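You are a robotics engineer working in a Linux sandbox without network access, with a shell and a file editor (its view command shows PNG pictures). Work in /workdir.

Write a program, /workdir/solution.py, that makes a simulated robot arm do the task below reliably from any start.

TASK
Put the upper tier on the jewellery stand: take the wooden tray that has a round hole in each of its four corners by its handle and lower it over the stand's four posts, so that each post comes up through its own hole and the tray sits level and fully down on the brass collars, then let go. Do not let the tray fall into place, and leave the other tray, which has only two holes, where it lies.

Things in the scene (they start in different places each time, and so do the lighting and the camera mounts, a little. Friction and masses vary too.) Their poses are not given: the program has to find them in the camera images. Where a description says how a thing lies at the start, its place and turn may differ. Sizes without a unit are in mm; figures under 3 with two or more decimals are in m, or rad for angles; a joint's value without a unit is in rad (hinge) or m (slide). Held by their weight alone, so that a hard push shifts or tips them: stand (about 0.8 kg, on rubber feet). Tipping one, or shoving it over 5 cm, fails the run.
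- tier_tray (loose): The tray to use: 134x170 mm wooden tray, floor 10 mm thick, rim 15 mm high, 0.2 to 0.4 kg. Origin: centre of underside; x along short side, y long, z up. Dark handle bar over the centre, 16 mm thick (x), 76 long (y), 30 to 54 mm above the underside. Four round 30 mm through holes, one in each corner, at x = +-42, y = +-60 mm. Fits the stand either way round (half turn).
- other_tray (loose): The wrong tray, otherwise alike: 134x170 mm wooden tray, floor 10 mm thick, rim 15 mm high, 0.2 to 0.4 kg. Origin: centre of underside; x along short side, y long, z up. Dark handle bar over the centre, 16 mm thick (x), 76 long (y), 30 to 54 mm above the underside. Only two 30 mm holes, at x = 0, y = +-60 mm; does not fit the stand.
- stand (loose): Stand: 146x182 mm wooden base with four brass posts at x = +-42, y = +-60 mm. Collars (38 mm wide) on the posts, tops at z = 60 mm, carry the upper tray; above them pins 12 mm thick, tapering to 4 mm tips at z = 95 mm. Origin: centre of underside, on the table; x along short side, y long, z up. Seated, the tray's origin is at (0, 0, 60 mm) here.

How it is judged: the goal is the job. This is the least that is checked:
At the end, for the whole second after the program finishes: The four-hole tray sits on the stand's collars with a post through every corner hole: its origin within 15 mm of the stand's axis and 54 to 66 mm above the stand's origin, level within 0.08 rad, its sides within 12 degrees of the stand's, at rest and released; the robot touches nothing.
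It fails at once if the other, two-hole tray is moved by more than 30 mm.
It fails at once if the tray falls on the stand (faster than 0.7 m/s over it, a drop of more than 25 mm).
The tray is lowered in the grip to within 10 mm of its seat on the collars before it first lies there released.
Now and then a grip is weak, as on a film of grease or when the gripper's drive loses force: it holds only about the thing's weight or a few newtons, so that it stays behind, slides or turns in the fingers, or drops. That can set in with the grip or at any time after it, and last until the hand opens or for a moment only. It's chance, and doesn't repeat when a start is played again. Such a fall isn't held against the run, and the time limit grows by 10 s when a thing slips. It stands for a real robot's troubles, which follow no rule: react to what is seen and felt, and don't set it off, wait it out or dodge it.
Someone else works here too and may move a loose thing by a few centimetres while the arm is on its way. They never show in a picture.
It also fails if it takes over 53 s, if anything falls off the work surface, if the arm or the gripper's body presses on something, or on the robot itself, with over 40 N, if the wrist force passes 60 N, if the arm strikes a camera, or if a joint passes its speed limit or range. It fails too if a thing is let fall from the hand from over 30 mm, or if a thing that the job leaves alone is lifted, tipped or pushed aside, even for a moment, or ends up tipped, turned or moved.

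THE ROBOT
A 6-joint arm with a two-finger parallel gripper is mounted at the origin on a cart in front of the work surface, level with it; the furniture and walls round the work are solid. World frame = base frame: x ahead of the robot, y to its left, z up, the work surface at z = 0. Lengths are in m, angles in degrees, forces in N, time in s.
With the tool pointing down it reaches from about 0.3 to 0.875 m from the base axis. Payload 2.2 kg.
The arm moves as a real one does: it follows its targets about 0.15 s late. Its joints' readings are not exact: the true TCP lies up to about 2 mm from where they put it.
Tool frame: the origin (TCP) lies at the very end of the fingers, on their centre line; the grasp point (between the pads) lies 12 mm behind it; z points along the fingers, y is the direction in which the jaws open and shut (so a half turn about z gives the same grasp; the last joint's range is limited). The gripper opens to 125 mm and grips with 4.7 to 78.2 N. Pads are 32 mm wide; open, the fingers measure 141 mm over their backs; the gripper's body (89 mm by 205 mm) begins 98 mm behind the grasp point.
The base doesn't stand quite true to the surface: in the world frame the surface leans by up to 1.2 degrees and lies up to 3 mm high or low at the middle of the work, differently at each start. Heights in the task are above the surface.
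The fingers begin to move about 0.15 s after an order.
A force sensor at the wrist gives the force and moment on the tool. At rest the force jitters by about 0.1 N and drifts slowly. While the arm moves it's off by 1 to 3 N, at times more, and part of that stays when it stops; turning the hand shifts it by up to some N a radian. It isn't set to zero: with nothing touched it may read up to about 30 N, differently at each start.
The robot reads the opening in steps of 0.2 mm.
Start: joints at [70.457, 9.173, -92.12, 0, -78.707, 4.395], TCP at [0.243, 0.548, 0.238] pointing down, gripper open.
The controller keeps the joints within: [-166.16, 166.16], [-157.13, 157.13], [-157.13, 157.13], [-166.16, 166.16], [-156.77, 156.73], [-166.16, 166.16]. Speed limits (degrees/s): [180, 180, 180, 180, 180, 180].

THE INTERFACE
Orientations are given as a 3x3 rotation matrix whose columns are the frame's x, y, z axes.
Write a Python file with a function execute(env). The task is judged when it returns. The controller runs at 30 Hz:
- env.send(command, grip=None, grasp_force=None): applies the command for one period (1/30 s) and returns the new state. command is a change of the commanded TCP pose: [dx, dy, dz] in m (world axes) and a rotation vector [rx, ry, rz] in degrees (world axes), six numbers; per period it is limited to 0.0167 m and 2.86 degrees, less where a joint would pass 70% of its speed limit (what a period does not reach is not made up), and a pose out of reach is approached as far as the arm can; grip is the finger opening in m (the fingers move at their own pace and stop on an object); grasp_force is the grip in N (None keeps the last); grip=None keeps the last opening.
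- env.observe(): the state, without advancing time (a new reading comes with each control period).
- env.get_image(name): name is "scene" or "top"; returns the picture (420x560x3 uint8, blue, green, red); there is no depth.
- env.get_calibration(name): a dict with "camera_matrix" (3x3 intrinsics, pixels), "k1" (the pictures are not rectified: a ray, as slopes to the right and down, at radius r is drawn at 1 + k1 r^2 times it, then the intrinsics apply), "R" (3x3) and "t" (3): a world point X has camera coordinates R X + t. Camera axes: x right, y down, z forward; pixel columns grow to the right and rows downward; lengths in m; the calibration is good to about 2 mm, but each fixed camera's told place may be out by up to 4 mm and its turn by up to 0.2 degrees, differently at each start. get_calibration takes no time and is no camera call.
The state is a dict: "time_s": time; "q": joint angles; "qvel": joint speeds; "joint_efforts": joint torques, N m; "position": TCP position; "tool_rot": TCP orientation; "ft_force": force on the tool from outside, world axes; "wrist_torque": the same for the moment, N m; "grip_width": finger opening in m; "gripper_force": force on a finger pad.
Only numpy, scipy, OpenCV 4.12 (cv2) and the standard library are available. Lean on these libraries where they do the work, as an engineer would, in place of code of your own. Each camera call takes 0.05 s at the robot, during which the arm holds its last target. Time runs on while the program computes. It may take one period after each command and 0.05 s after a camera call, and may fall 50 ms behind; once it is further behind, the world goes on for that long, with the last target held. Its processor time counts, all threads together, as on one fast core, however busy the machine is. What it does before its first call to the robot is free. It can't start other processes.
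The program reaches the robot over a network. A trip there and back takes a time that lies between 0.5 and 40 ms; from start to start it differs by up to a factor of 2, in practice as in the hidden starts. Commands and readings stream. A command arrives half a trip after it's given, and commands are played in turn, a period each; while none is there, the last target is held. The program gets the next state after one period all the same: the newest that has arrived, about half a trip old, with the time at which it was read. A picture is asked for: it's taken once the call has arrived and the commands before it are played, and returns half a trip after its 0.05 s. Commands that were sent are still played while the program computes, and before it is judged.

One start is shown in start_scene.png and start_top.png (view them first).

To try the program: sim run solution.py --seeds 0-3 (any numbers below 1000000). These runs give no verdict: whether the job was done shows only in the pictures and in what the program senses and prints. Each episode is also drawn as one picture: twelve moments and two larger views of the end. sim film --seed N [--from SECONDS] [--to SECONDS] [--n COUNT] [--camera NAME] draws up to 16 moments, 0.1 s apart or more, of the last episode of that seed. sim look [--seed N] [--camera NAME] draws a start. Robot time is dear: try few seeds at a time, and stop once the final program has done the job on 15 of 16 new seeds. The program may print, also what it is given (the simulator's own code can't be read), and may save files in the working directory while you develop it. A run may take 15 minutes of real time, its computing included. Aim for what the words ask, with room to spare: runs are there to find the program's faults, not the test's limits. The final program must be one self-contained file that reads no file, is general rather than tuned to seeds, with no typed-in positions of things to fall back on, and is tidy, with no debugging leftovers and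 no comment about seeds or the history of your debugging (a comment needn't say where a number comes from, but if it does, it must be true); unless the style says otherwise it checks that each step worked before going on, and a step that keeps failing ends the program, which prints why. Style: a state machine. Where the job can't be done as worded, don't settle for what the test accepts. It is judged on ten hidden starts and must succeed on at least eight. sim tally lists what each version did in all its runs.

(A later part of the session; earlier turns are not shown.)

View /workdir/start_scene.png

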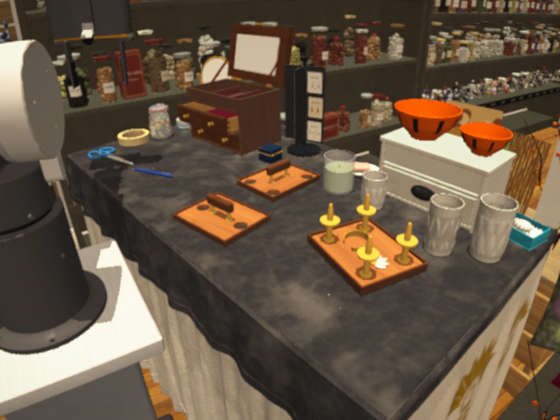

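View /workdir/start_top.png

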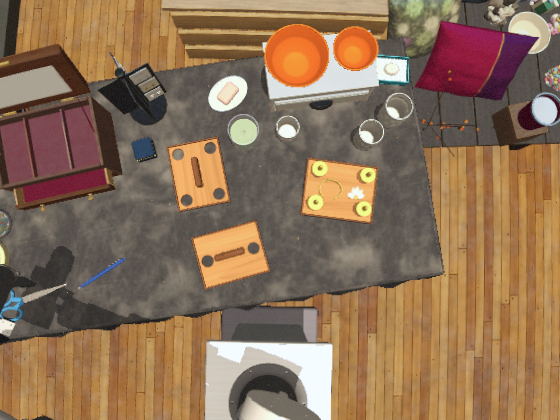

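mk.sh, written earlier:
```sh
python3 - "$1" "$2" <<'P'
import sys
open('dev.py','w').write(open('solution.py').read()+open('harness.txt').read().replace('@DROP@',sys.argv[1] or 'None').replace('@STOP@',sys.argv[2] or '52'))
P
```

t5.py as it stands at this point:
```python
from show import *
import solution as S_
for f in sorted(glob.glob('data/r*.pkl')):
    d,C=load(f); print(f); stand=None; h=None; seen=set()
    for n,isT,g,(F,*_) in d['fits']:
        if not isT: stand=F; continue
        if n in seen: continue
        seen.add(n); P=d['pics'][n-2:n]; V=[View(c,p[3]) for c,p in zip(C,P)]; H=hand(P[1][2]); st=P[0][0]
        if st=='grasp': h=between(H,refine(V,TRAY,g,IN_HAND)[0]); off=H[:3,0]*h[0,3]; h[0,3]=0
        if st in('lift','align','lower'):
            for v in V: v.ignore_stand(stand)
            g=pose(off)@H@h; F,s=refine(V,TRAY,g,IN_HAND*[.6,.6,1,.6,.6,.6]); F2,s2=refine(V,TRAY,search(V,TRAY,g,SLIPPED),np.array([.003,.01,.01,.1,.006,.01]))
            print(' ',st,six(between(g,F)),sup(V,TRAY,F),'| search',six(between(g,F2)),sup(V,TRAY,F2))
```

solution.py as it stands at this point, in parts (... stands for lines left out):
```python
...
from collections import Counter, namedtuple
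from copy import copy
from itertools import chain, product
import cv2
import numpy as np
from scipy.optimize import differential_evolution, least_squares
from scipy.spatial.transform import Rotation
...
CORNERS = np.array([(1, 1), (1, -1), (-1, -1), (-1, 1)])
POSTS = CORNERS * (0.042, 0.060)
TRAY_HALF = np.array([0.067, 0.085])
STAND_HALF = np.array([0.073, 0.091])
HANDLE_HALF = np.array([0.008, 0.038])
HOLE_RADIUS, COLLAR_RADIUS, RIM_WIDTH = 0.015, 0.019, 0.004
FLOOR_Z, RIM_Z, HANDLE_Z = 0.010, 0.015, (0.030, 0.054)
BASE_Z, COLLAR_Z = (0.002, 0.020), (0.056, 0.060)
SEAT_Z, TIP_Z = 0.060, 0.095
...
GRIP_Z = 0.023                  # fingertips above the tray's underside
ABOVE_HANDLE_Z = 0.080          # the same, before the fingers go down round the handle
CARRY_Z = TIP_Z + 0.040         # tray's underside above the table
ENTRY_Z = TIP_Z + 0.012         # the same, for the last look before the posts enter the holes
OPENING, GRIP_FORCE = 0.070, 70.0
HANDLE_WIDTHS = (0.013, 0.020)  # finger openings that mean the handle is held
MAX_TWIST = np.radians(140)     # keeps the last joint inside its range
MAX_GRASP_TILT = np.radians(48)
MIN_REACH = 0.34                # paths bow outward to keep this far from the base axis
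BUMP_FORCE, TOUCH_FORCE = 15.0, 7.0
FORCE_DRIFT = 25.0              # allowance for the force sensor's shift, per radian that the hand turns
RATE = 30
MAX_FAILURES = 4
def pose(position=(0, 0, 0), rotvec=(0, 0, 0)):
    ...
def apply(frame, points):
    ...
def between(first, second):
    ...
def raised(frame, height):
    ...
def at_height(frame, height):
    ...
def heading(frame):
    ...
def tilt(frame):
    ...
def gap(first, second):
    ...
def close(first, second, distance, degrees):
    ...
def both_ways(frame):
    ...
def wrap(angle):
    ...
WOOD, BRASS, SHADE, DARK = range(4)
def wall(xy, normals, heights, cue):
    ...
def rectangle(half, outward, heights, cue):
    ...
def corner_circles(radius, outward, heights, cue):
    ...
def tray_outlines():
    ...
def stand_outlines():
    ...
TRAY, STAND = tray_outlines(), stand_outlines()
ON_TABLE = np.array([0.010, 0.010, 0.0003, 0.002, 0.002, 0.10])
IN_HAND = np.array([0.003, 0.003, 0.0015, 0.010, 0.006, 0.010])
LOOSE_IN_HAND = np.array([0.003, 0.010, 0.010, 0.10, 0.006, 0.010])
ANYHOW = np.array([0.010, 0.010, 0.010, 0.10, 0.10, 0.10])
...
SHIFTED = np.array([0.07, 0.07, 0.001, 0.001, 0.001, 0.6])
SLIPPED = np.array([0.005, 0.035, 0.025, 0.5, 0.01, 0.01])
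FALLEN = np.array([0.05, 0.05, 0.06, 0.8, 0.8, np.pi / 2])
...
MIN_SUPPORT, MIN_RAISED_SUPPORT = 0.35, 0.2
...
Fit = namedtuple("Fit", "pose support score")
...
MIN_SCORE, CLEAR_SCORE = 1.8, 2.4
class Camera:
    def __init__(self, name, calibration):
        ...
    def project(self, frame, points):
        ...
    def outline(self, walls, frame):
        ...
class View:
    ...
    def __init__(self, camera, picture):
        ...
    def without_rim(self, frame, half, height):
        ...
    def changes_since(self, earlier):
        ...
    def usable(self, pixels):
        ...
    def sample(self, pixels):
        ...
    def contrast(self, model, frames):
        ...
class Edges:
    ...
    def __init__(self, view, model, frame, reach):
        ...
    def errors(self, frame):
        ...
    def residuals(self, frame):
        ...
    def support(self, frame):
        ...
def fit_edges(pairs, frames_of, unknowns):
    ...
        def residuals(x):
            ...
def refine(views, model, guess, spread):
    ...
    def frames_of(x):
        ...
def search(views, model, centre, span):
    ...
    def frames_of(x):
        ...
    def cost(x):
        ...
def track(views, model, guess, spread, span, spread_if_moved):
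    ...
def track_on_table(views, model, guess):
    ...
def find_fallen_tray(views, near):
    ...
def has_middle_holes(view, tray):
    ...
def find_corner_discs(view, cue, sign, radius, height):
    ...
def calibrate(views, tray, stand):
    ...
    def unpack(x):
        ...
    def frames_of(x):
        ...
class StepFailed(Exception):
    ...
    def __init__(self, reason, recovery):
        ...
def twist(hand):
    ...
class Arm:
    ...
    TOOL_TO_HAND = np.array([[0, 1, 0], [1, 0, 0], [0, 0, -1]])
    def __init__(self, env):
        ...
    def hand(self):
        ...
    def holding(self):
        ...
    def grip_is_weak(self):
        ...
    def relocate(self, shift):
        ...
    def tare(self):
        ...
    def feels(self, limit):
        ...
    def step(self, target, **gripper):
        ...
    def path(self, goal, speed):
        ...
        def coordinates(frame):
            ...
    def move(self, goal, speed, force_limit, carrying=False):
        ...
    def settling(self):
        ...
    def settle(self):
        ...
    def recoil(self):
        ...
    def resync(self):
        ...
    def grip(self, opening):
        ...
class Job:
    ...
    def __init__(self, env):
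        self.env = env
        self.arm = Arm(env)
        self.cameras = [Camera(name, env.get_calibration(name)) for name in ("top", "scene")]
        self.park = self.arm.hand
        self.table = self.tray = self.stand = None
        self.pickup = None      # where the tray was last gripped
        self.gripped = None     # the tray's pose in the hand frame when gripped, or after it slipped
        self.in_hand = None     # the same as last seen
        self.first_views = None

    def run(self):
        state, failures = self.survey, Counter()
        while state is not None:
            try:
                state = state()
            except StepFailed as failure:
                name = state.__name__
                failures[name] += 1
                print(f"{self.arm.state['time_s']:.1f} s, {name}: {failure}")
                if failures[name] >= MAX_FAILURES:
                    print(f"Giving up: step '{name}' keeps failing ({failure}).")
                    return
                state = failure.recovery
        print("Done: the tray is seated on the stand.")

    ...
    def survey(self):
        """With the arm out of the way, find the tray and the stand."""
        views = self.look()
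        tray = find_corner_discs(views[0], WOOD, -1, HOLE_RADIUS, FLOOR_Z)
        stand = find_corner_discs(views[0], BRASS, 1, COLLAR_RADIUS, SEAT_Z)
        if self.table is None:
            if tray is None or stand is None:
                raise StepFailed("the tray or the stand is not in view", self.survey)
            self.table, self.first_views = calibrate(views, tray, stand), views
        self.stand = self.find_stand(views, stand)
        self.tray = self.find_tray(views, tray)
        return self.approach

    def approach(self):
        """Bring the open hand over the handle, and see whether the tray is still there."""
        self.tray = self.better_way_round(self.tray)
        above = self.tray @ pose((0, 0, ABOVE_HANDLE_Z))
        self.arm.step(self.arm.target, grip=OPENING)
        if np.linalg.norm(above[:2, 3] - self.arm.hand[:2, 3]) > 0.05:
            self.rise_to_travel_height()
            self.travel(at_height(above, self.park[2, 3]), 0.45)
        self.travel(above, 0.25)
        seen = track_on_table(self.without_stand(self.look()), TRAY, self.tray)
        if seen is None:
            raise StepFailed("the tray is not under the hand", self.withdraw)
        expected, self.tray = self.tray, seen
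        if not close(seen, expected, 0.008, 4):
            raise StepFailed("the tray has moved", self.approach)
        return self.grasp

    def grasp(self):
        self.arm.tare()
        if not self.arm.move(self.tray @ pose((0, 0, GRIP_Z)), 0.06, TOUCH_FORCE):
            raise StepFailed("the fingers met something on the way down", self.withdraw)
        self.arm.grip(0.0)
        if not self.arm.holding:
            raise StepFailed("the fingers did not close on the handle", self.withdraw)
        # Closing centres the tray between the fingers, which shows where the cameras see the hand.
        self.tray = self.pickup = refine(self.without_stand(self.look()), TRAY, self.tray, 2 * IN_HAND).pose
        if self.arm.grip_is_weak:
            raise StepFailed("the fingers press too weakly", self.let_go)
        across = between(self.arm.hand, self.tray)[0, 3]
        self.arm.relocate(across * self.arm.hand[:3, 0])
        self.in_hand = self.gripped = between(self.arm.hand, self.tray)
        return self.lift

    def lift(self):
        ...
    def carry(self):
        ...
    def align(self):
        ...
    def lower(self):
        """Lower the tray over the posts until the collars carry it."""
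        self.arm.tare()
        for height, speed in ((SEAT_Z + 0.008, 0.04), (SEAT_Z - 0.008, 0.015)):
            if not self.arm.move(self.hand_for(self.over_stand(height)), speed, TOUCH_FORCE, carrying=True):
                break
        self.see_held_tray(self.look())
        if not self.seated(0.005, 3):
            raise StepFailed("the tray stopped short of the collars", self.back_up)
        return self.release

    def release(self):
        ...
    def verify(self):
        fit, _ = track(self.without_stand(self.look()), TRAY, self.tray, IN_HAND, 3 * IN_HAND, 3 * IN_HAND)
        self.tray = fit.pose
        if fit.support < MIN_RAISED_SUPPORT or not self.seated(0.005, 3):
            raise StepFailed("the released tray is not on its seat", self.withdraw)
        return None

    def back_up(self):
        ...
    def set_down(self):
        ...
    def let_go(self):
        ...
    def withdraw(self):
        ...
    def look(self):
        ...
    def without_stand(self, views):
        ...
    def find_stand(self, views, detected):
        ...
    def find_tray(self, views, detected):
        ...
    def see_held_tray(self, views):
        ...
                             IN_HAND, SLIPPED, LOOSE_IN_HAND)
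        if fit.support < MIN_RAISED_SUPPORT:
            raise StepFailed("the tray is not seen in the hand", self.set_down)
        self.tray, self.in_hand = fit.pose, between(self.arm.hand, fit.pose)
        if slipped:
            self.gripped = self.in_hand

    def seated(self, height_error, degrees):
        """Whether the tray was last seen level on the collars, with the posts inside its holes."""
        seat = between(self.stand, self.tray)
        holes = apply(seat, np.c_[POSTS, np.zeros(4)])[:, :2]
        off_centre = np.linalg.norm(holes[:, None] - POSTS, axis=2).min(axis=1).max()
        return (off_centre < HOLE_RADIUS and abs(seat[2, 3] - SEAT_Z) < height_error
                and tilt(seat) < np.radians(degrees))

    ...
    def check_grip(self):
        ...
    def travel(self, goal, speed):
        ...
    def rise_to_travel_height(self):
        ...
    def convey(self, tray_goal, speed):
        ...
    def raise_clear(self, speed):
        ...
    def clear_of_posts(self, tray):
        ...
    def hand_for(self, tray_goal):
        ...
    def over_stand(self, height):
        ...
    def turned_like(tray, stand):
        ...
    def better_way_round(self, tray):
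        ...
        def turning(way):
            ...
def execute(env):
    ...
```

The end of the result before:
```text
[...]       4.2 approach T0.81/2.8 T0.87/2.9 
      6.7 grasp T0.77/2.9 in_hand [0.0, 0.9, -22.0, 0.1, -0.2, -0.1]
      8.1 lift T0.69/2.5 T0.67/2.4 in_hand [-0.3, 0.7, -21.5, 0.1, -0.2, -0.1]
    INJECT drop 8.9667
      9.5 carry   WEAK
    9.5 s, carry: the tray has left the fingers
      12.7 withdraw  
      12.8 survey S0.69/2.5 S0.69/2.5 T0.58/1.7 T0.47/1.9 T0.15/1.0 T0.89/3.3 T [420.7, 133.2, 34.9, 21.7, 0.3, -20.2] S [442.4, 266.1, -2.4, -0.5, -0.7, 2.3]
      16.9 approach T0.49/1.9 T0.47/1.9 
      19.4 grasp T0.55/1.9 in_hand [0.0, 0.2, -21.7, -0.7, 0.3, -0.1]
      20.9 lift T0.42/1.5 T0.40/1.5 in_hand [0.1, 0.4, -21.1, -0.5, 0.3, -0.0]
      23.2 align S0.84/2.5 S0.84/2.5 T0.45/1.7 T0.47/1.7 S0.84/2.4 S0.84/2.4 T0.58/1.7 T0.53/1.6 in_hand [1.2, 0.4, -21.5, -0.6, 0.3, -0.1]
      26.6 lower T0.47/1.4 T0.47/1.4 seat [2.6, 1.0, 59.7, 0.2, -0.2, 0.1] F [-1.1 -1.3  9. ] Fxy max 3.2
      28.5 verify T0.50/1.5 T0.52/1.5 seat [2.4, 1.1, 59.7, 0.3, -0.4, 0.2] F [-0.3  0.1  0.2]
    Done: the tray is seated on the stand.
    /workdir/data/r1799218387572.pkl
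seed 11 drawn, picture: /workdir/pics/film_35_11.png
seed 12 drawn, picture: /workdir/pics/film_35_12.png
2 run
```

```bash
cd /workdir; python3 - <<'E'
import pickle,numpy as np
d=pickle.load(open('/workdir/data/r1799218313475.pkl','rb'))
print([(round(r['time_s'],2),round(r['gripper_force']),round(r['grip_width']*1e3,1)) for s,r in d['log'] if 15.3<r['time_s']<16.1])
print([(round(r['time_s'],2),round(r['gripper_force']),round(r['grip_width']*1e3,1)) for s,r in d['log'] if 19.3<r['time_s']<20.1])
E
sed -n '1,/^class Job/p' solution.py; awk 'length>120' solution.py
```

```text
[(15.32, 0, 69.9), (15.35, 0, 69.9), (15.38, 0, 66.8), (15.42, 0, 60.7), (15.45, 0, 53.0), (15.48, 0, 44.5), (15.52, 0, 35.7), (15.55, 0, 26.6), (15.58, 1, 17.5), (15.62, 70, 15.8), (15.65, 70, 15.8), (15.68, 70, 15.8), (15.84, 11, 16.0), (15.88, 9, 16.0), (15.91, 8, 16.0), (15.94, 8, 16.0), (15.97, 8, 16.0), (16.01, 0, 19.1), (16.04, 0, 25.2), (16.07, 0, 33.1)]
[(19.32, 0, 69.9), (19.36, 0, 69.9), (19.39, 0, 66.8), (19.43, 0, 60.7), (19.46, 0, 53.0), (19.49, 0, 44.5), (19.52, 0, 35.7), (19.56, 0, 26.6), (19.59, 2, 17.5), (19.62, 70, 15.8), (19.66, 70, 15.8), (19.69, 70, 15.8), (19.86, 70, 15.8), (19.89, 70, 15.8), (19.93, 70, 15.8), (19.96, 70, 15.8), (19.99, 70, 15.8), (20.02, 70, 15.8), (20.06, 70, 15.8), (20.09, 70, 15.8)]
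"""Put the four-hole tray on the jewellery stand.

The things are found by fitting their known outlines to both camera pictures.
A state machine (class Job) grips, carries and seats the tray, and checks each
step by sight, by the finger opening and by the wrist force.
Units are m, rad, N and s; poses are 4x4 matrices.
"""
from collections import Counter, namedtuple
from copy import copy
from itertools import chain, product

import cv2
import numpy as np
from scipy.optimize import differential_evolution, least_squares
from scipy.spatial.transform import Rotation

# The things, each in its own frame.
CORNERS = np.array([(1, 1), (1, -1), (-1, -1), (-1, 1)])
POSTS = CORNERS * (0.042, 0.060)
TRAY_HALF = np.array([0.067, 0.085])
STAND_HALF = np.array([0.073, 0.091])
HANDLE_HALF = np.array([0.008, 0.038])
HOLE_RADIUS, COLLAR_RADIUS, RIM_WIDTH = 0.015, 0.019, 0.004
FLOOR_Z, RIM_Z, HANDLE_Z = 0.010, 0.015, (0.030, 0.054)
BASE_Z, COLLAR_Z = (0.002, 0.020), (0.056, 0.060)
SEAT_Z, TIP_Z = 0.060, 0.095

# The hand.
GRIP_Z = 0.023                  # fingertips above the tray's underside
ABOVE_HANDLE_Z = 0.080          # the same, before the fingers go down round the handle
CARRY_Z = TIP_Z + 0.040         # tray's underside above the table
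ENTRY_Z = TIP_Z + 0.012         # the same, for the last look before the posts enter the holes
OPENING, GRIP_FORCE = 0.070, 70.0
HANDLE_WIDTHS = (0.013, 0.020)  # finger openings that mean the handle is held
MAX_TWIST = np.radians(140)     # keeps the last joint inside its range
MAX_GRASP_TILT = np.radians(48)
MIN_REACH = 0.34                # paths bow outward to keep this far from the base axis
BUMP_FORCE, TOUCH_FORCE = 15.0, 7.0
FORCE_DRIFT = 25.0              # allowance for the force sensor's shift, per radian that the hand turns
RATE = 30
MAX_FAILURES = 4


# ---------------------------------------------------------------- poses

def pose(position=(0, 0, 0), rotvec=(0, 0, 0)):
    """Pose from a position and a rotation vector, or a stack of them."""
    rotation = Rotation.from_rotvec(rotvec).as_matrix()
    matrix = np.zeros(rotation.shape[:-2] + (4, 4))
    matrix[..., :3, :3], matrix[..., :3, 3], matrix[..., 3, 3] = rotation, position, 1
    return matrix


def apply(frame, points):
    return points @ frame[..., :3, :3].swapaxes(-1, -2) + frame[..., None, :3, 3]


def between(first, second):
    return np.linalg.inv(first) @ second


def raised(frame, height):
    return pose((0, 0, height)) @ frame


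def at_height(frame, height):
    return raised(frame, height - frame[2, 3])


def heading(frame):
    return np.arctan2(frame[1, 0], frame[0, 0])


def tilt(frame):
    return np.arccos(np.clip(frame[2, 2], -1, 1))


def gap(first, second):
    """Distance and angle from one pose to another."""
    step = between(first, second)
    return np.linalg.norm(step[:3, 3]), Rotation.from_matrix(step[:3, :3]).magnitude()


def close(first, second, distance, degrees):
    return np.all(np.less(gap(first, second), (distance, np.radians(degrees))))


def both_ways(frame):
    return frame, frame @ pose(rotvec=(0, 0, np.pi))


def wrap(angle):
    return (angle + np.pi) % (2 * np.pi) - np.pi


# ---------------------------------------------------------------- outlines

WOOD, BRASS, SHADE, DARK = range(4)


def wall(xy, normals, heights, cue):
    """Samples of an upright wall across which a colour cue falls along the normal.

    The outline is the wall's foot where the wall faces the camera, and its top elsewhere.
    """
    samples = np.zeros(len(xy), [("foot", float, 3), ("top", float, 3), ("normal", float, 3), ("cue", int)])
    samples["foot"][:, :2] = samples["top"][:, :2] = xy
    samples["foot"][:, 2], samples["top"][:, 2] = heights
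    samples["normal"][:, :2], samples["cue"] = normals, cue
    return samples


def rectangle(half, outward, heights, cue):
    sides = []
    for normal in np.array([(1, 0), (0, 1), (-1, 0), (0, -1)]):
        along = np.abs(normal[::-1])
        reach = along @ half - 0.006
        xy = normal * half + np.outer(np.linspace(-reach, reach, int(reach / 0.004) + 1), along)
        sides.append(wall(xy, outward * normal, heights, cue))
    return np.concatenate(sides)


def corner_circles(radius, outward, heights, cue):
    angles = np.linspace(0, 2 * np.pi, 12, endpoint=False)
    rays = np.column_stack([np.cos(angles), np.sin(angles)])
    return np.concatenate([wall(post + radius * rays, outward * rays, heights, cue) for post in POSTS])


def tray_outlines():
    outside = rectangle(TRAY_HALF, 1, (0, RIM_Z), WOOD)
    holes = corner_circles(HOLE_RADIUS, -1, (0, FLOOR_Z), WOOD)
    handle = rectangle(HANDLE_HALF, 1, HANDLE_Z, SHADE)
    rim = rectangle(TRAY_HALF - RIM_WIDTH, -1, (FLOOR_Z, RIM_Z), SHADE)
    # Seen from the side, the near rim's thin top blurs into the floor, so its outer edge shows.
    side_rim = rectangle(TRAY_HALF - RIM_WIDTH, -1, (FLOOR_Z, RIM_Z), DARK)
    side_rim["top"] -= RIM_WIDTH * side_rim["normal"]
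    return {"top": np.concatenate([outside, rim, holes, handle]), "scene": np.concatenate([outside, side_rim])}


def stand_outlines():
    base = rectangle(STAND_HALF, 1, BASE_Z, WOOD)
    collars = corner_circles(COLLAR_RADIUS, 1, COLLAR_Z, BRASS)
    return {"top": np.concatenate([base, collars]), "scene": base}


TRAY, STAND = tray_outlines(), stand_outlines()


# ---------------------------------------------------------------- vision

# How far a pose may be from its guess, along and about its own axes.
ON_TABLE = np.array([0.010, 0.010, 0.0003, 0.002, 0.002, 0.10])
IN_HAND = np.array([0.003, 0.003, 0.0015, 0.010, 0.006, 0.010])
LOOSE_IN_HAND = np.array([0.003, 0.010, 0.010, 0.10, 0.006, 0.010])
ANYHOW = np.array([0.010, 0.010, 0.010, 0.10, 0.10, 0.10])
# Half-widths of the searches for a thing that may not be where it was expected.
SHIFTED = np.array([0.07, 0.07, 0.001, 0.001, 0.001, 0.6])
SLIPPED = np.array([0.005, 0.035, 0.025, 0.5, 0.01, 0.01])
FALLEN = np.array([0.05, 0.05, 0.06, 0.8, 0.8, np.pi / 2])
# The share of an outline that must be confirmed. Shadows and wood behind it hide more of a raised tray's.
MIN_SUPPORT, MIN_RAISED_SUPPORT = 0.35, 0.2

# support: confirmed share of the outline in its less certain direction; score: all shares summed.
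Fit = namedtuple("Fit", "pose support score")
# Scores of a fallen tray (out of 4: two directions in two views) to believe it, and to stop searching.
MIN_SCORE, CLEAR_SCORE = 1.8, 2.4


class Camera:
    def __init__(self, name, calibration):
        self.name = name
        self.matrix, self.k1 = np.array(calibration["camera_matrix"]), calibration["k1"]
        self.from_world = np.eye(4)
        self.from_world[:3, :3], self.from_world[:3, 3] = calibration["R"], calibration["t"]

    def project(self, frame, points):
        """Pixels of points given in a frame (or a stack of frames)."""
        local = apply(self.from_world @ frame, points)
        x, y = local[..., 0] / local[..., 2], local[..., 1] / local[..., 2]
        bend = 1 + self.k1 * (x * x + y * y)
        return np.stack([x * bend, y * bend], axis=-1) * np.diag(self.matrix)[:2] + self.matrix[:2, 2]

    def outline(self, walls, frame):
        """The outline's points in the frame, their pixels, and its normals in the picture."""
        eye = np.linalg.inv(self.from_world @ frame)[..., :3, 3]
        facing = eye @ walls["normal"].T > np.sum(walls["foot"] * walls["normal"], axis=1)
        points = np.where(facing[..., None], walls["foot"], walls["top"])
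        pixels = self.project(frame, points)
        along = self.project(frame, points + np.cross((0, 0, 0.001), walls["normal"])) - pixels
        across = along[..., ::-1] * (-1, 1) / np.hypot(along[..., :1], along[..., 1:])
        return points, pixels, across


class View:
    """A picture, turned into colour cues whose steps look alike in light and in shadow."""

    def __init__(self, camera, picture):
        self.camera, self.picture = camera, picture
        blue, green, red = cv2.split(picture.astype(np.float32))
        wood = np.clip((red - blue) / (red + blue + 20) / 0.35, 0.2, 1)
        brass = np.clip((2 * green - red - blue) / (red + green + 20) / 0.2, 0, 1)
        shade = np.clip(np.log((cv2.dilate(red, np.ones((7, 7))) + 10) / (red + 10)) / 0.45, 0.15, 1)
        dark = -1.5 * np.log(red + 10)
        self.cues = cv2.merge([wood, brass, shade, dark])
        self.ignored = np.zeros(red.shape, np.uint8)

    def without_rim(self, frame, half, height):
        """This view less the edges on one thing's rim, which could be taken for another's."""
        corners = CORNERS * (half - RIM_WIDTH / 2)
        pixels = self.camera.project(frame, np.c_[corners, np.full(4, height)])
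        view = copy(self)
        view.ignored = cv2.polylines(self.ignored.copy(), [np.round(pixels * 16).astype(np.int32)],
                                     isClosed=True, color=1, thickness=3, shift=4)
        return view

    def changes_since(self, earlier):
        """This view less the parts that look as they did in an earlier one."""
        difference = cv2.absdiff(*(cv2.blur(view.picture, (3, 3)) for view in (self, earlier))).max(axis=2)
        view = copy(self)
        view.ignored = cv2.erode((difference < 15).astype(np.uint8), np.ones((7, 7)))
        return view

    def usable(self, pixels):
        return cv2.remap(self.ignored, pixels.astype(np.float32), None, cv2.INTER_NEAREST) == 0

    def sample(self, pixels):
        return cv2.remap(self.cues, pixels.astype(np.float32), None, cv2.INTER_LINEAR,
                         borderMode=cv2.BORDER_REPLICATE)

    def contrast(self, model, frames):
        """For each of a stack of poses, how strongly the cues step across the outline."""
        walls = model[self.camera.name][::2]
        _, pixels, across = self.camera.outline(walls, frames)
        steps = self.sample(pixels - 2 * across) - self.sample(pixels + 2 * across)
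        steps = steps[:, np.arange(len(walls)), walls["cue"]]
        return np.mean(np.clip(steps, 0, 0.5) * self.usable(pixels), axis=1)


class Edges:
    """The edges found in a view within `reach` pixels of a model's outline."""

    def __init__(self, view, model, frame, reach):
        self.camera, self.reach = view.camera, reach
        walls = model[self.camera.name]
        points, pixels, across = self.camera.outline(walls, frame)
        rows = np.arange(len(walls))
        offsets = np.arange(-reach - 1.5, reach + 1.6, 0.25)
        profiles = view.sample(pixels[:, None] + offsets[:, None] * across[:, None])[rows, :, walls["cue"]]
        steps, offsets = profiles[:, :-8] - profiles[:, 8:], offsets[4:-4]
        best = np.argmax(steps, axis=1)
        found = (steps[rows, best] > 0.2) & (best > 0) & (best < len(offsets) - 1)
        weights = np.maximum(steps - 0.7 * steps[rows, best, None], 0) * (abs(offsets - offsets[best, None]) < 1.3)
        shifts = weights @ offsets / (weights.sum(axis=1) + 1e-9)
        pixels = pixels + shifts[:, None] * across
        found &= view.usable(pixels[None])[0]
        directions = np.argmax(abs(walls["normal"]), axis=1)
        self.expected, self.directions = np.bincount(directions), directions[found]
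        self.points, self.pixels, self.across = points[found], pixels[found], across[found]

    def errors(self, frame):
        return np.sum((self.camera.project(frame, self.points) - self.pixels) * self.across, axis=1)

    def residuals(self, frame):
        """The errors under a Cauchy loss, so that the priors they are fitted with can stay quadratic."""
        errors = self.errors(frame) / (self.reach / 4)
        return np.sign(errors) * np.sqrt(np.log1p(errors ** 2)) * self.reach / 4

    def support(self, frame):
        """The shares of the outline that the picture confirms, for walls facing along x and along y."""
        return np.bincount(self.directions, abs(self.errors(frame)) < 0.9, minlength=2) / self.expected


def fit_edges(pairs, frames_of, unknowns):
    """Fit (view, model) pairs; frames_of maps unknowns with unit priors to one pose per pair.

    Returns the unknowns and each pair's support.
    """
    values = np.zeros(unknowns)
    for reach in (5, 3, 2):
        edges = [Edges(view, model, frame, reach) for (view, model), frame in zip(pairs, frames_of(values))]

        def residuals(x):
            return np.concatenate([x] + [found.residuals(frame) for found, frame in zip(edges, frames_of(x))])

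        values = least_squares(residuals, values, method="lm", xtol=1e-3, ftol=1e-3).x
    return values, [found.support(frame) for found, frame in zip(edges, frames_of(values))]


def refine(views, model, guess, spread):
    """The Fit near a guess that suits the views best."""
    def frames_of(x):
        return [guess @ pose(*np.split(x * spread, 2))] * len(views)

    values, supports = fit_edges([(view, model) for view in views], frames_of, 6)
    return Fit(frames_of(values)[0], np.max(supports, axis=0).min(), np.sum(supports))


def search(views, model, centre, span):
    """The pose within a span about `centre` at which the outline shows best."""
    def frames_of(x):
        turn = pose(x[..., :3], x[..., 3:] * (1, 1, 0))
        return centre @ turn @ pose(rotvec=x[..., 3:] * (0, 0, 1))

    def cost(x):
        frames = frames_of(x.T)
        return -sum(view.contrast(model, frames) for view in views)

    best = differential_evolution(cost, list(zip(-span, span)), strategy="rand1bin", mutation=(0.3, 0.7),
                                  recombination=0.9, popsize=20, maxiter=70, init="sobol",
                                  vectorized=True, updating="deferred", polish=False)
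    return frames_of(best.x)


def track(views, model, guess, spread, span, spread_if_moved):
    """The Fit at the guess, unless a search round it finds a clearly better one; and whether it did."""
    stayed = refine(views, model, guess, spread)
    moved = refine(views, model, search(views, model, guess, span), spread_if_moved)
    return (moved, True) if moved.score > stayed.score + 0.25 else (stayed, False)


def track_on_table(views, model, guess):
    """The pose of a thing that someone may have shifted, or None if it is not seen."""
    fit, _ = track(views, model, guess, ON_TABLE, SHIFTED, ON_TABLE)
    return fit.pose if fit.support > MIN_SUPPORT else None


def find_fallen_tray(views, near):
    """The best Fit of the tray, lying anyhow, over a grid of places round where it was lost."""
    fits = []
    for step in sorted(product((-0.08, 0, 0.08), repeat=2), key=np.linalg.norm):
        centre = pose((*(near[:2, 3] + step), 0.055), (0, 0, heading(near)))
        fits.append(refine(views, TRAY, search(views, TRAY, centre, FALLEN), ANYHOW))
        if fits[-1].score > CLEAR_SCORE:
            break
    return max(fits, key=lambda fit: fit.score)


def has_middle_holes(view, tray):
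    """Whether the table shows where only the wrong tray has holes."""
    pixels = view.camera.project(tray, np.array([(0, y, FLOOR_Z) for y in POSTS[:2, 1]]))
    return view.sample(pixels[None])[0, :, WOOD].min() < 0.5


def find_corner_discs(view, cue, sign, radius, height):
    """Search the arm's reach for four discs in the posts' pattern. The pose on the table, or None."""
    cell, half = 0.004, 25
    xs, ys = np.arange(0.15, 0.9, cell), np.arange(-0.65, 0.65, cell)
    ground = np.stack(np.broadcast_arrays(xs[:, None], ys, height), axis=-1)
    plan = sign * view.sample(view.camera.project(np.eye(4), ground))[..., cue]
    x, y = np.mgrid[-half:half + 1, -half:half + 1] * cell
    best_score, best = 0.35, None
    for angle in np.radians(np.arange(0, 180, 4)):
        cos, sin = np.cos(angle), np.sin(angle)
        distance = np.hypot(abs(cos * x + sin * y) - POSTS[0, 0], abs(cos * y - sin * x) - POSTS[0, 1])
        discs, rings = distance < radius, (distance >= radius) & (distance < radius + 0.007)
        template = (discs / discs.sum() - rings / rings.sum()).astype(np.float32)
        _, score, _, (column, row) = cv2.minMaxLoc(cv2.matchTemplate(plan, template, cv2.TM_CCORR))
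        if score > best_score:
            best_score, best = score, pose((xs[row + half], ys[column + half], 0), (0, 0, angle))
    return best


def calibrate(views, tray, stand):
    """Fit the table's lean and the cameras' errors together with the tray and the stand.

    Corrects the cameras, so that they agree from then on, and returns the table's pose.
    """
    camera_spread = [0.0025] * 3 + [0.002] * 3
    spread = np.array(2 * camera_spread + [0.002, 0.012, 0.012] + 2 * [0.01, 0.01, 0.1])
    middle = pose((tray[:3, 3] + stand[:3, 3]) / 2)

    def unpack(x):
        errors, (rise, roll, pitch), shifts = np.split(x * spread, [12, 15])
        table = middle @ pose((0, 0, rise), (roll, pitch, 0)) @ np.linalg.inv(middle)
        things = [table @ thing @ pose((dx, dy, 0), (0, 0, turn))
                  for thing, (dx, dy, turn) in zip((tray, stand), shifts.reshape(2, 3))]
        warps = [between(view.camera.from_world, pose(*error) @ view.camera.from_world)
                 for view, error in zip(views, errors.reshape(2, 2, 3))]
        return table, things, warps

    def frames_of(x):
        _, things, warps = unpack(x)
        return [warp @ thing for warp, thing in product(warps, things)]

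    values, _ = fit_edges(list(product(views, (TRAY, STAND))), frames_of, len(spread))
    table, _, warps = unpack(values)
    for view, warp in zip(views, warps):
        view.camera.from_world = view.camera.from_world @ warp
    return table


# ---------------------------------------------------------------- arm

class StepFailed(Exception):
    """A step did not work; `recovery` is the state to go on with."""

    def __init__(self, reason, recovery):
        super().__init__(reason)
        self.recovery = recovery


def twist(hand):
    """The hand's turn from the middle of the last joint's range."""
    return wrap(heading(hand) + np.pi / 2 - np.arctan2(hand[1, 3], hand[0, 3]))


class Arm:
    """Moves the hand frame: at the TCP, x across the jaws, z from the fingertips to the wrist."""

    TOOL_TO_HAND = np.array([[0, 1, 0], [1, 0, 0], [0, 0, -1]])

    def __init__(self, env):
        self.env = env
        self.state = env.observe()
        self.offset = np.zeros(3)   # where the cameras see the hand, less where the joints put it
        self.target = self.hand
        self.tare()

    @property
    def hand(self):
        frame = pose(self.state["position"] + self.offset)
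        frame[:3, :3] = self.state["tool_rot"] @ self.TOOL_TO_HAND
        return frame

    @property
    def holding(self):
        return HANDLE_WIDTHS[0] < self.state["grip_width"] < HANDLE_WIDTHS[1]

    @property
    def grip_is_weak(self):
        return self.state["gripper_force"] < 0.6 * GRIP_FORCE

    def relocate(self, shift):
        """Accept that the cameras see the hand this far from where it was thought to be."""
        self.offset = self.offset + shift
        self.target = pose(shift) @ self.target

    def tare(self):
        self.tare_force, self.tare_pose = self.state["ft_force"], self.hand

    def feels(self, limit):
        """Whether the force since the last tare is beyond a limit and beyond what turning explains."""
        force, hand = self.state["ft_force"] - self.tare_force, self.hand
        step = between(self.tare_pose, hand)
        return (abs(force[2]) > limit + FORCE_DRIFT * tilt(step)
                or np.hypot(*force[:2]) > limit + FORCE_DRIFT * gap(self.tare_pose, hand)[1])

    def step(self, target, **gripper):
        turn = Rotation.from_matrix(target[:3, :3] @ self.target[:3, :3].T).as_rotvec(degrees=True)
        self.state = self.env.send(np.r_[target[:3, 3] - self.target[:3, 3], turn], **gripper)
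        self.target = target

    def path(self, goal, speed):
        """A smooth run of poses to the goal, with the wrist turning through the middle of its range."""
        def coordinates(frame):
            yaw = twist(frame) - np.pi / 2 + np.arctan2(frame[1, 3], frame[0, 3])
            return np.r_[frame[:3, 3], yaw, Rotation.from_matrix(frame[:3, :3]).as_euler("ZYX")[1:]]

        start = coordinates(self.target)
        change = coordinates(goal) - start
        distance, angle = np.linalg.norm(change[:3]), np.linalg.norm(change[3:])
        acceleration, turn_rate = 1.0, 1.3
        duration = np.pi / 2 * max(distance / speed, angle / turn_rate, np.sqrt(2 * distance / acceleration), 0.1)
        phases = np.linspace(0, np.pi, int(duration * RATE) + 2)[1:]
        points = start + np.outer((1 - np.cos(phases)) / 2, change)
        radii = np.hypot(points[:, :1], points[:, 1:2])
        points[:, :2] *= np.maximum(1, min(MIN_REACH, radii[0, 0], radii[-1, 0]) / radii)
        return pose(points[:, :3], Rotation.from_euler("ZYX", points[:, 3:]).as_rotvec())

    def move(self, goal, speed, force_limit, carrying=False):
        """Move to the goal and come to rest. False if a force, or losing the tray, stopped the move."""
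        for target in chain(self.path(goal, speed), self.settling()):
            self.step(target)
            if carrying and not self.holding:
                self.settle()
                return False
            if self.feels(force_limit):
                self.recoil()
                return False
        return True

    def settling(self):
        """Yields the present target until the arm is at rest."""
        for count in range(RATE):
            if count > 5 and np.max(np.abs(self.state["qvel"])) < 0.8:
                return
            yield self.target

    def settle(self):
        for target in self.settling():
            self.step(target)

    def recoil(self):
        """Bring the target back to where the hand is, so that the lagging arm does not press on."""
        back = self.hand[:3, 3] - self.target[:3, 3]
        count = int(np.linalg.norm(back) / 0.012) + 1
        for _ in range(count):
            self.step(pose(back / count) @ self.target)
        self.settle()

    def resync(self):
        """With the arm at rest and free, tare, and take up commands that it did not carry out in full."""
        self.tare()
        if not close(self.hand, self.target, 0.0015, 0.3):
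            self.target = self.hand

    def grip(self, opening):
        """Open or close the fingers and wait until they stand still."""
        widths = []
        for _ in range(2 * RATE):
            self.step(self.target, grip=opening, grasp_force=GRIP_FORCE)
            widths.append(self.state["grip_width"])
            if len(widths) > 10 and np.ptp(widths[-3:]) < 0.0005:
                break


# ---------------------------------------------------------------- state machine

class Job:
```

```bash
cd /workdir; python3 - <<'E'
s=open('solution.py').read()
def rep(a,b):
    global s
    assert s.count(a)==1,a
    s=s.replace(a,b)
rep("WOOD, BRASS, SHADE, DARK = range(4)","# Colour cues: orange against grey, yellow against orange, darker than the surroundings, darkness.\nWOOD, BRASS, SHADE, DARK = range(4)")
rep("        self.tray = self.find_tray(views, tray)\n","        self.tray = self.better_way_round(self.find_tray(views, tray))\n")
rep("        self.tray = self.better_way_round(self.tray)\n","")
rep('''        expected, self.tray = self.tray, seen
        if not close(seen, expected, 0.008, 4):
            raise StepFailed("the tray has moved", self.approach)
''','''        if not close(seen, self.tray, 0.008, 4):
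            self.tray = self.better_way_round(seen)
            raise StepFailed("the tray has moved", self.approach)
        self.tray = seen
''')
rep('''        print("Done: the tray is seated on the stand.")
''','''        seat = between(self.stand, self.tray)
        print(f"Done: the tray is seen seated, {1000 * np.hypot(*seat[:2, 3]):.1f} mm off the stand's axis, "
              f"{1000 * seat[2, 3]:.1f} mm up, tilted {np.degrees(tilt(seat)):.1f} degrees.")
''')
rep('''        self.first_views = None
''','''        self.first_views = None  # the scene before anything was touched
''')
rep('''        self.pickup = None      # where''','''        self.pickup = None       # where''')
rep('''        self.gripped = None     # the''','''        self.gripped = None      # the''')
rep('''        self.in_hand = None     # the''','''        self.in_hand = None      # the''')
rep("    def seated(self, height_error, degrees):","    def seated(self):")
rep('''        return (off_centre < HOLE_RADIUS and abs(seat[2, 3] - SEAT_Z) < height_error
                and tilt(seat) < np.radians(degrees))
''','''        return off_centre < HOLE_RADIUS and abs(seat[2, 3] - SEAT_Z) < 0.005 and tilt(seat) < np.radians(3)
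''')
s=s.replace("self.seated(0.005, 3)","self.seated()")
rep("    def grasp(self):\n",'    def grasp(self):\n        """Lower the fingers round the handle and close them."""\n')
open('solution.py','w').write(s)
E
python3 -c "import solution"; sim run solution.py --seeds 100-107 | grep -v drawn
```

```text
seed 100: ran (17.79 s, 1.27 s of it while the program computed)
  peaks (forces smoothed over 0.04 s; joint_speed as a share of its limit): {'wrist_N': 7.87, 'joint_speed': 0.32}
  printed:
    Done: the tray is seen seated, 1.0 mm off the stand's axis, 60.1 mm up, tilted 0.5 degrees.
seed 101: ran (18.37 s, 1.26 s of it while the program computed)
  peaks (forces smoothed over 0.04 s; joint_speed as a share of its limit): {'wrist_N': 12.61, 'joint_speed': 0.3}
  printed:
    Done: the tray is seen seated, 1.2 mm off the stand's axis, 58.7 mm up, tilted 0.5 degrees.
seed 102: ran (19.48 s, 1.43 s of it while the program computed)
  peaks (forces smoothed over 0.04 s; joint_speed as a share of its limit): {'wrist_N': 12.38, 'joint_speed': 0.38}; upsets: ['tier_tray was moved 26 mm at 3.1 s']
  printed:
    5.1 s, approach: the tray has moved
    Done: the tray is seen seated, 1.4 mm off the stand's axis, 60.2 mm up, tilted 0.3 degrees.
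seed 103: ran (19.17 s, 1.62 s of it while the program computed)
  peaks (forces smoothed over 0.04 s; joint_speed as a share of its limit): {'wrist_N': 7.01, 'joint_speed': 0.25}; upsets: ['tier_tray was moved 18 mm at 2.9 s']
  printed:
    5.1 s, approach: the tray has moved
    Done: the tray is seen seated, 1.4 mm off the stand's axis, 59.8 mm up, tilted 0.1 degrees.
seed 104: ran (18.52 s, 1.32 s of it while the program computed)
  peaks (forces smoothed over 0.04 s; joint_speed as a share of its limit): {'wrist_N': 11.07, 'joint_speed': 0.23}
  printed:
    Done: the tray is seen seated, 1.9 mm off the stand's axis, 60.0 mm up, tilted 0.4 degrees.
seed 105: ran (19.63 s, 1.42 s of it while the program computed)
  peaks (forces smoothed over 0.04 s; joint_speed as a share of its limit): {'wrist_N': 8.17, 'joint_speed': 0.54}; upsets: ['tier_tray was moved 29 mm at 4.0 s']
  printed:
    4.9 s, approach: the tray has moved
    Done: the tray is seen seated, 1.2 mm off the stand's axis, 60.2 mm up, tilted 0.5 degrees.
seed 106: ran (32.02 s, 1.58 s of it while the program computed)
  peaks (forces smoothed over 0.04 s; joint_speed as a share of its limit): {'wrist_N': 4.21, 'joint_speed': 0.23}
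  printed:
    8.3 s, lift: the tray has left the fingers
    Done: the tray is seen seated, 0.8 mm off the stand's axis, 58.9 mm up, tilted 0.3 degrees.
seed 107: ran (18.92 s, 1.71 s of it while the program computed)
  peaks (forces smoothed over 0.04 s; joint_speed as a share of its limit): {'wrist_N': 12.38, 'joint_speed': 0.28}
  printed:
    Done: the tray is seen seated, 0.7 mm off the stand's axis, 59.6 mm up, tilted 0.3 degrees.
8 run
```

```bash
cd /workdir; sim run solution.py --seeds 108-115 | grep -v drawn; ls -t pics | head -17; python3 - <<'E'
import cv2,glob,numpy as np
T=[]
for s in range(100,116):
    im=cv2.imread(glob.glob(f'/workdir/pics/film_*_{s}.png')[0]); c=im[790:1080,740:1160].copy(); cv2.putText(c,str(s),(5,25),0,.8,(0,255,255),2); T.append(c)
cv2.imwrite('/workdir/pics/ends.png',np.vstack([np.hstack(T[i:i+4]) for i in range(0,16,4)]))
E
sim film --seed 106 --from 6.5 --to 32 --n 16
```

View /workdir/pics/ends.png

```text
seed 108: ran (19.5 s, 1.4 s of it while the program computed)
  peaks (forces smoothed over 0.04 s; joint_speed as a share of its limit): {'wrist_N': 12.94, 'joint_speed': 0.31}; upsets: ['tier_tray was moved 27 mm at 2.8 s']
  printed:
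    5.0 s, approach: the tray has moved
    Done: the tray is seen seated, 0.5 mm off the stand's axis, 60.6 mm up, tilted 0.3 degrees.
seed 109: ran (18.71 s, 1.34 s of it while the program computed)
  peaks (forces smoothed over 0.04 s; joint_speed as a share of its limit): {'wrist_N': 9.15, 'joint_speed': 0.25}
  printed:
    Done: the tray is seen seated, 1.0 mm off the stand's axis, 59.8 mm up, tilted 0.5 degrees.
seed 110: ran (17.59 s, 1.44 s of it while the program computed)
  peaks (forces smoothed over 0.04 s; joint_speed as a share of its limit): {'wrist_N': 7.57, 'joint_speed': 0.41}
  printed:
    Done: the tray is seen seated, 1.1 mm off the stand's axis, 60.6 mm up, tilted 0.6 degrees.
seed 111: ran (27.32 s, 1.77 s of it while the program computed)
  peaks (forces smoothed over 0.04 s; joint_speed as a share of its limit): {'wrist_N': 10.11, 'joint_speed': 0.59}
  printed:
    8.2 s, lift: the tray has slipped in the fingers
    Done: the tray is seen seated, 1.2 mm off the stand's axis, 59.6 mm up, tilted 0.5 degrees.
seed 112: ran (18.27 s, 1.28 s of it while the program computed)
  peaks (forces smoothed over 0.04 s; joint_speed as a share of its limit): {'wrist_N': 9.86, 'joint_speed': 0.26}
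  printed:
    Done: the tray is seen seated, 1.2 mm off the stand's axis, 60.0 mm up, tilted 0.3 degrees.
seed 113: ran (19.86 s, 1.57 s of it while the program computed)
  peaks (forces smoothed over 0.04 s; joint_speed as a share of its limit): {'wrist_N': 10.82, 'joint_speed': 0.37}
  printed:
    Done: the tray is seen seated, 3.0 mm off the stand's axis, 59.1 mm up, tilted 0.4 degrees.
seed 114: ran (18.6 s, 1.53 s of it while the program computed)
  peaks (forces smoothed over 0.04 s; joint_speed as a share of its limit): {'wrist_N': 13.68, 'joint_speed': 0.36}
  printed:
    Done: the tray is seen seated, 2.7 mm off the stand's axis, 57.7 mm up, tilted 0.2 degrees.
seed 115: ran (19.28 s, 1.09 s of it while the program computed)
  peaks (forces smoothed over 0.04 s; joint_speed as a share of its limit): {'wrist_N': 10.86, 'joint_speed': 0.47}
  printed:
    Done: the tray is seen seated, 2.4 mm off the stand's axis, 59.8 mm up, tilted 0.6 degrees.
8 run
film_51_115.png
film_51_114.png
film_51_113.png
film_51_112.png
film_51_111.png
film_51_110.png
film_51_109.png
film_51_108.png
film_43_107.png
film_43_106.png
film_43_105.png
film_43_104.png
film_43_103.png
film_43_102.png
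film_43_101.png
film_43_100.png
film_35_12.png
picture: /workdir/pics/part_0_106.png
```

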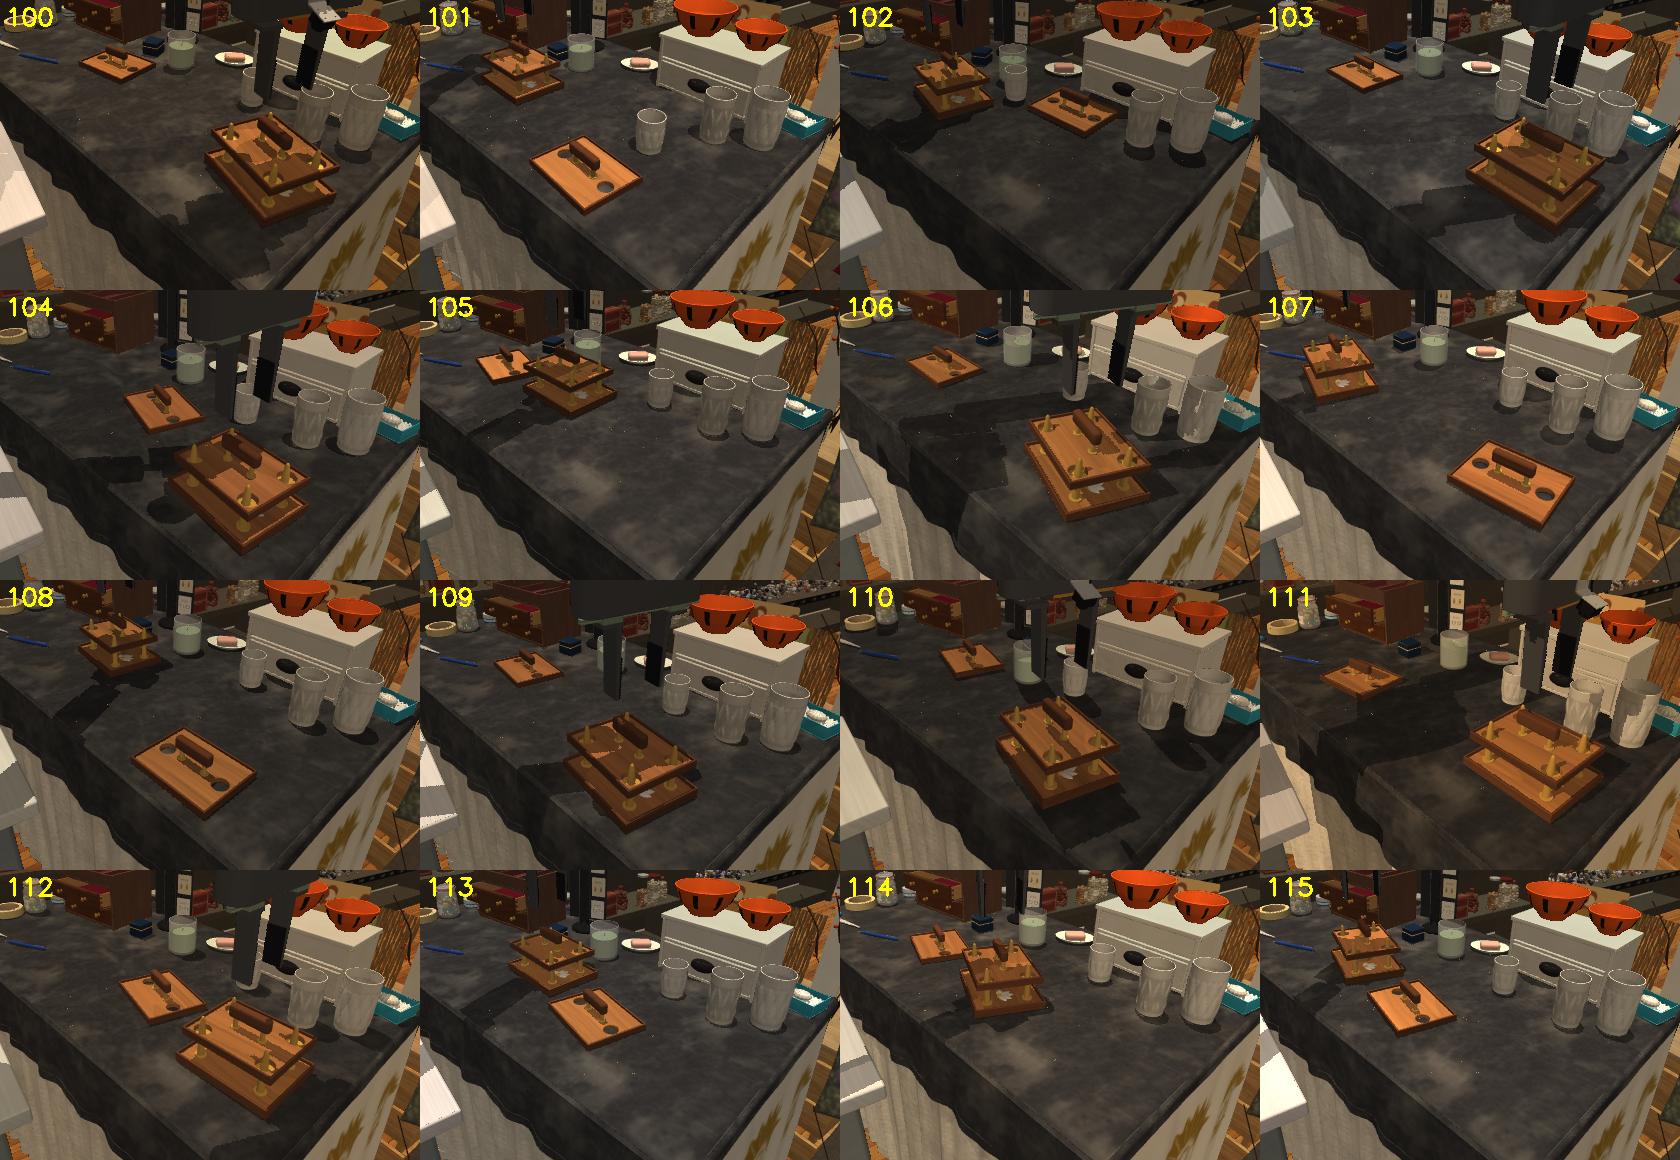

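View /workdir/pics/part_0_106.png

```bash
cd /workdir; sim tally | cut -c1-220; grep -n -i "seed\|debug\|open(" solution.py; mkdir -p dev && mv t[1-7].py v.py v2.py v3.py vis.py proto.py cap.py show.py draw.py dev.py harness.txt mk.sh data dev/; ls
```

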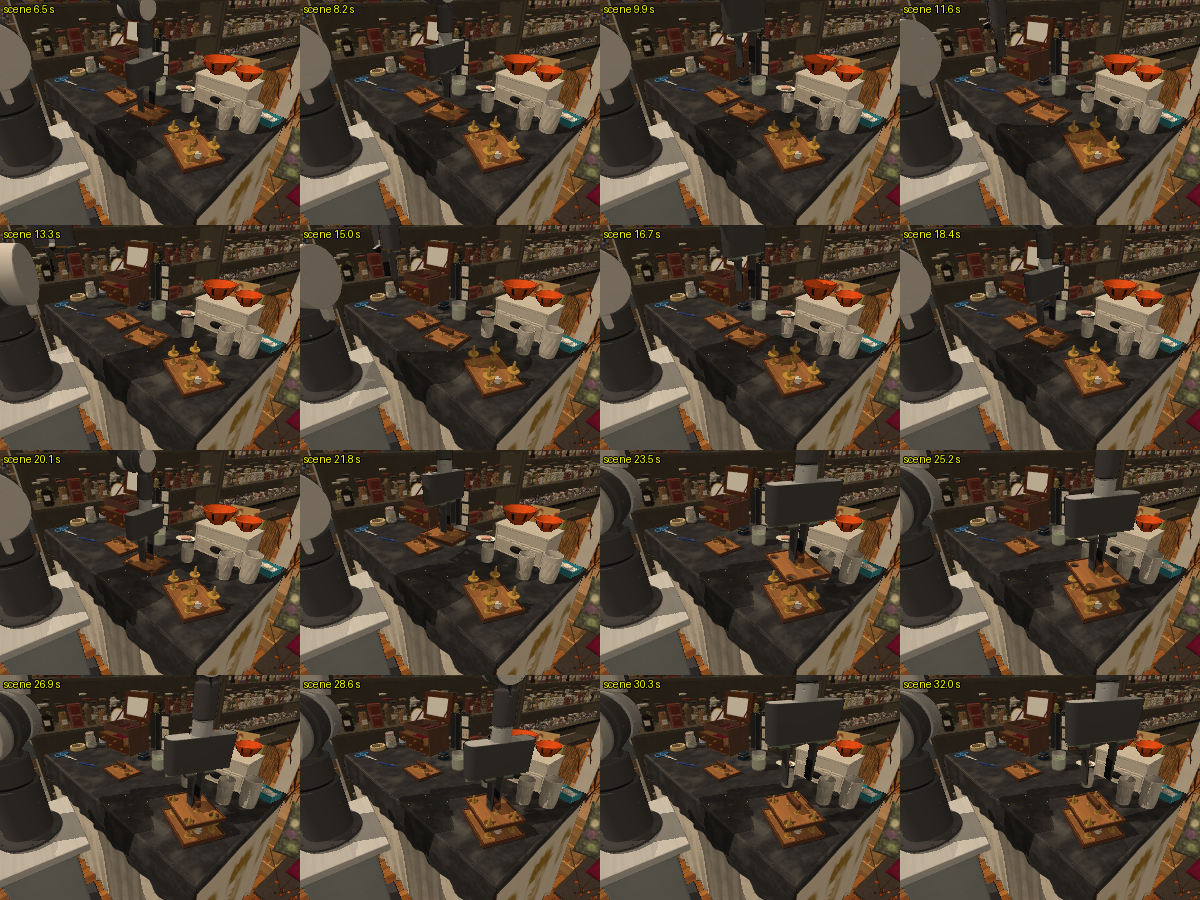

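```text
version 1, cap.py: 6 runs, on seeds 0-5; peak wrist force 1 N, highest fall 0 mm, largest shift of a thing to be left alone 0 mm
version 2, proto.py: 2 runs, on seeds 0-1; peak wrist force 16 N, highest fall 0 mm, largest shift of a thing to be left alone 0 mm
version 3, dev.py: 4 runs, on seeds 0-3; peak wrist force 21 N, highest fall 0 mm, largest shift of a thing to be left alone 0 mm
version 4, dev.py: 2 runs, on seeds 0,3; peak wrist force 5 N, highest fall 0 mm, largest shift of a thing to be left alone 0 mm
version 5, dev.py: 4 runs, on seeds 0,3-5; peak wrist force 12 N, highest fall 0 mm, largest shift of a thing to be left alone 0 mm
version 6, dev.py: 8 runs, on seeds 5-12; peak wrist force 12 N, highest fall 0 mm, largest shift of a thing to be left alone 0 mm
version 7, dev.py: 4 runs, on seeds 1,3-4,6; peak wrist force 10 N, highest fall 62 mm, largest shift of a thing to be left alone 0 mm
version 8, dev.py: 1 runs, on seeds 7; peak wrist force 12 N, highest fall 20 mm, largest shift of a thing to be left alone 0 mm
version 9, dev.py: 1 runs, on seeds 10; peak wrist force 11 N, highest fall 0 mm, largest shift of a thing to be left alone 0 mm
version 10, dev.py: 1 runs, on seeds 8; peak wrist force 13 N, highest fall 0 mm, largest shift of a thing to be left alone 0 mm
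version 11, dev.py: 2 runs, on seeds 11-12; peak wrist force 12 N, highest fall 25 mm, largest shift of a thing to be left alone 1 mm
version 12, solution.py as it stands: 16 runs, on seeds 100-115; peak wrist force 14 N, highest fall 0 mm, largest shift of a thing to be left alone 0 mm
dev
pics
solution.py
start_scene.png
start_top.png
```

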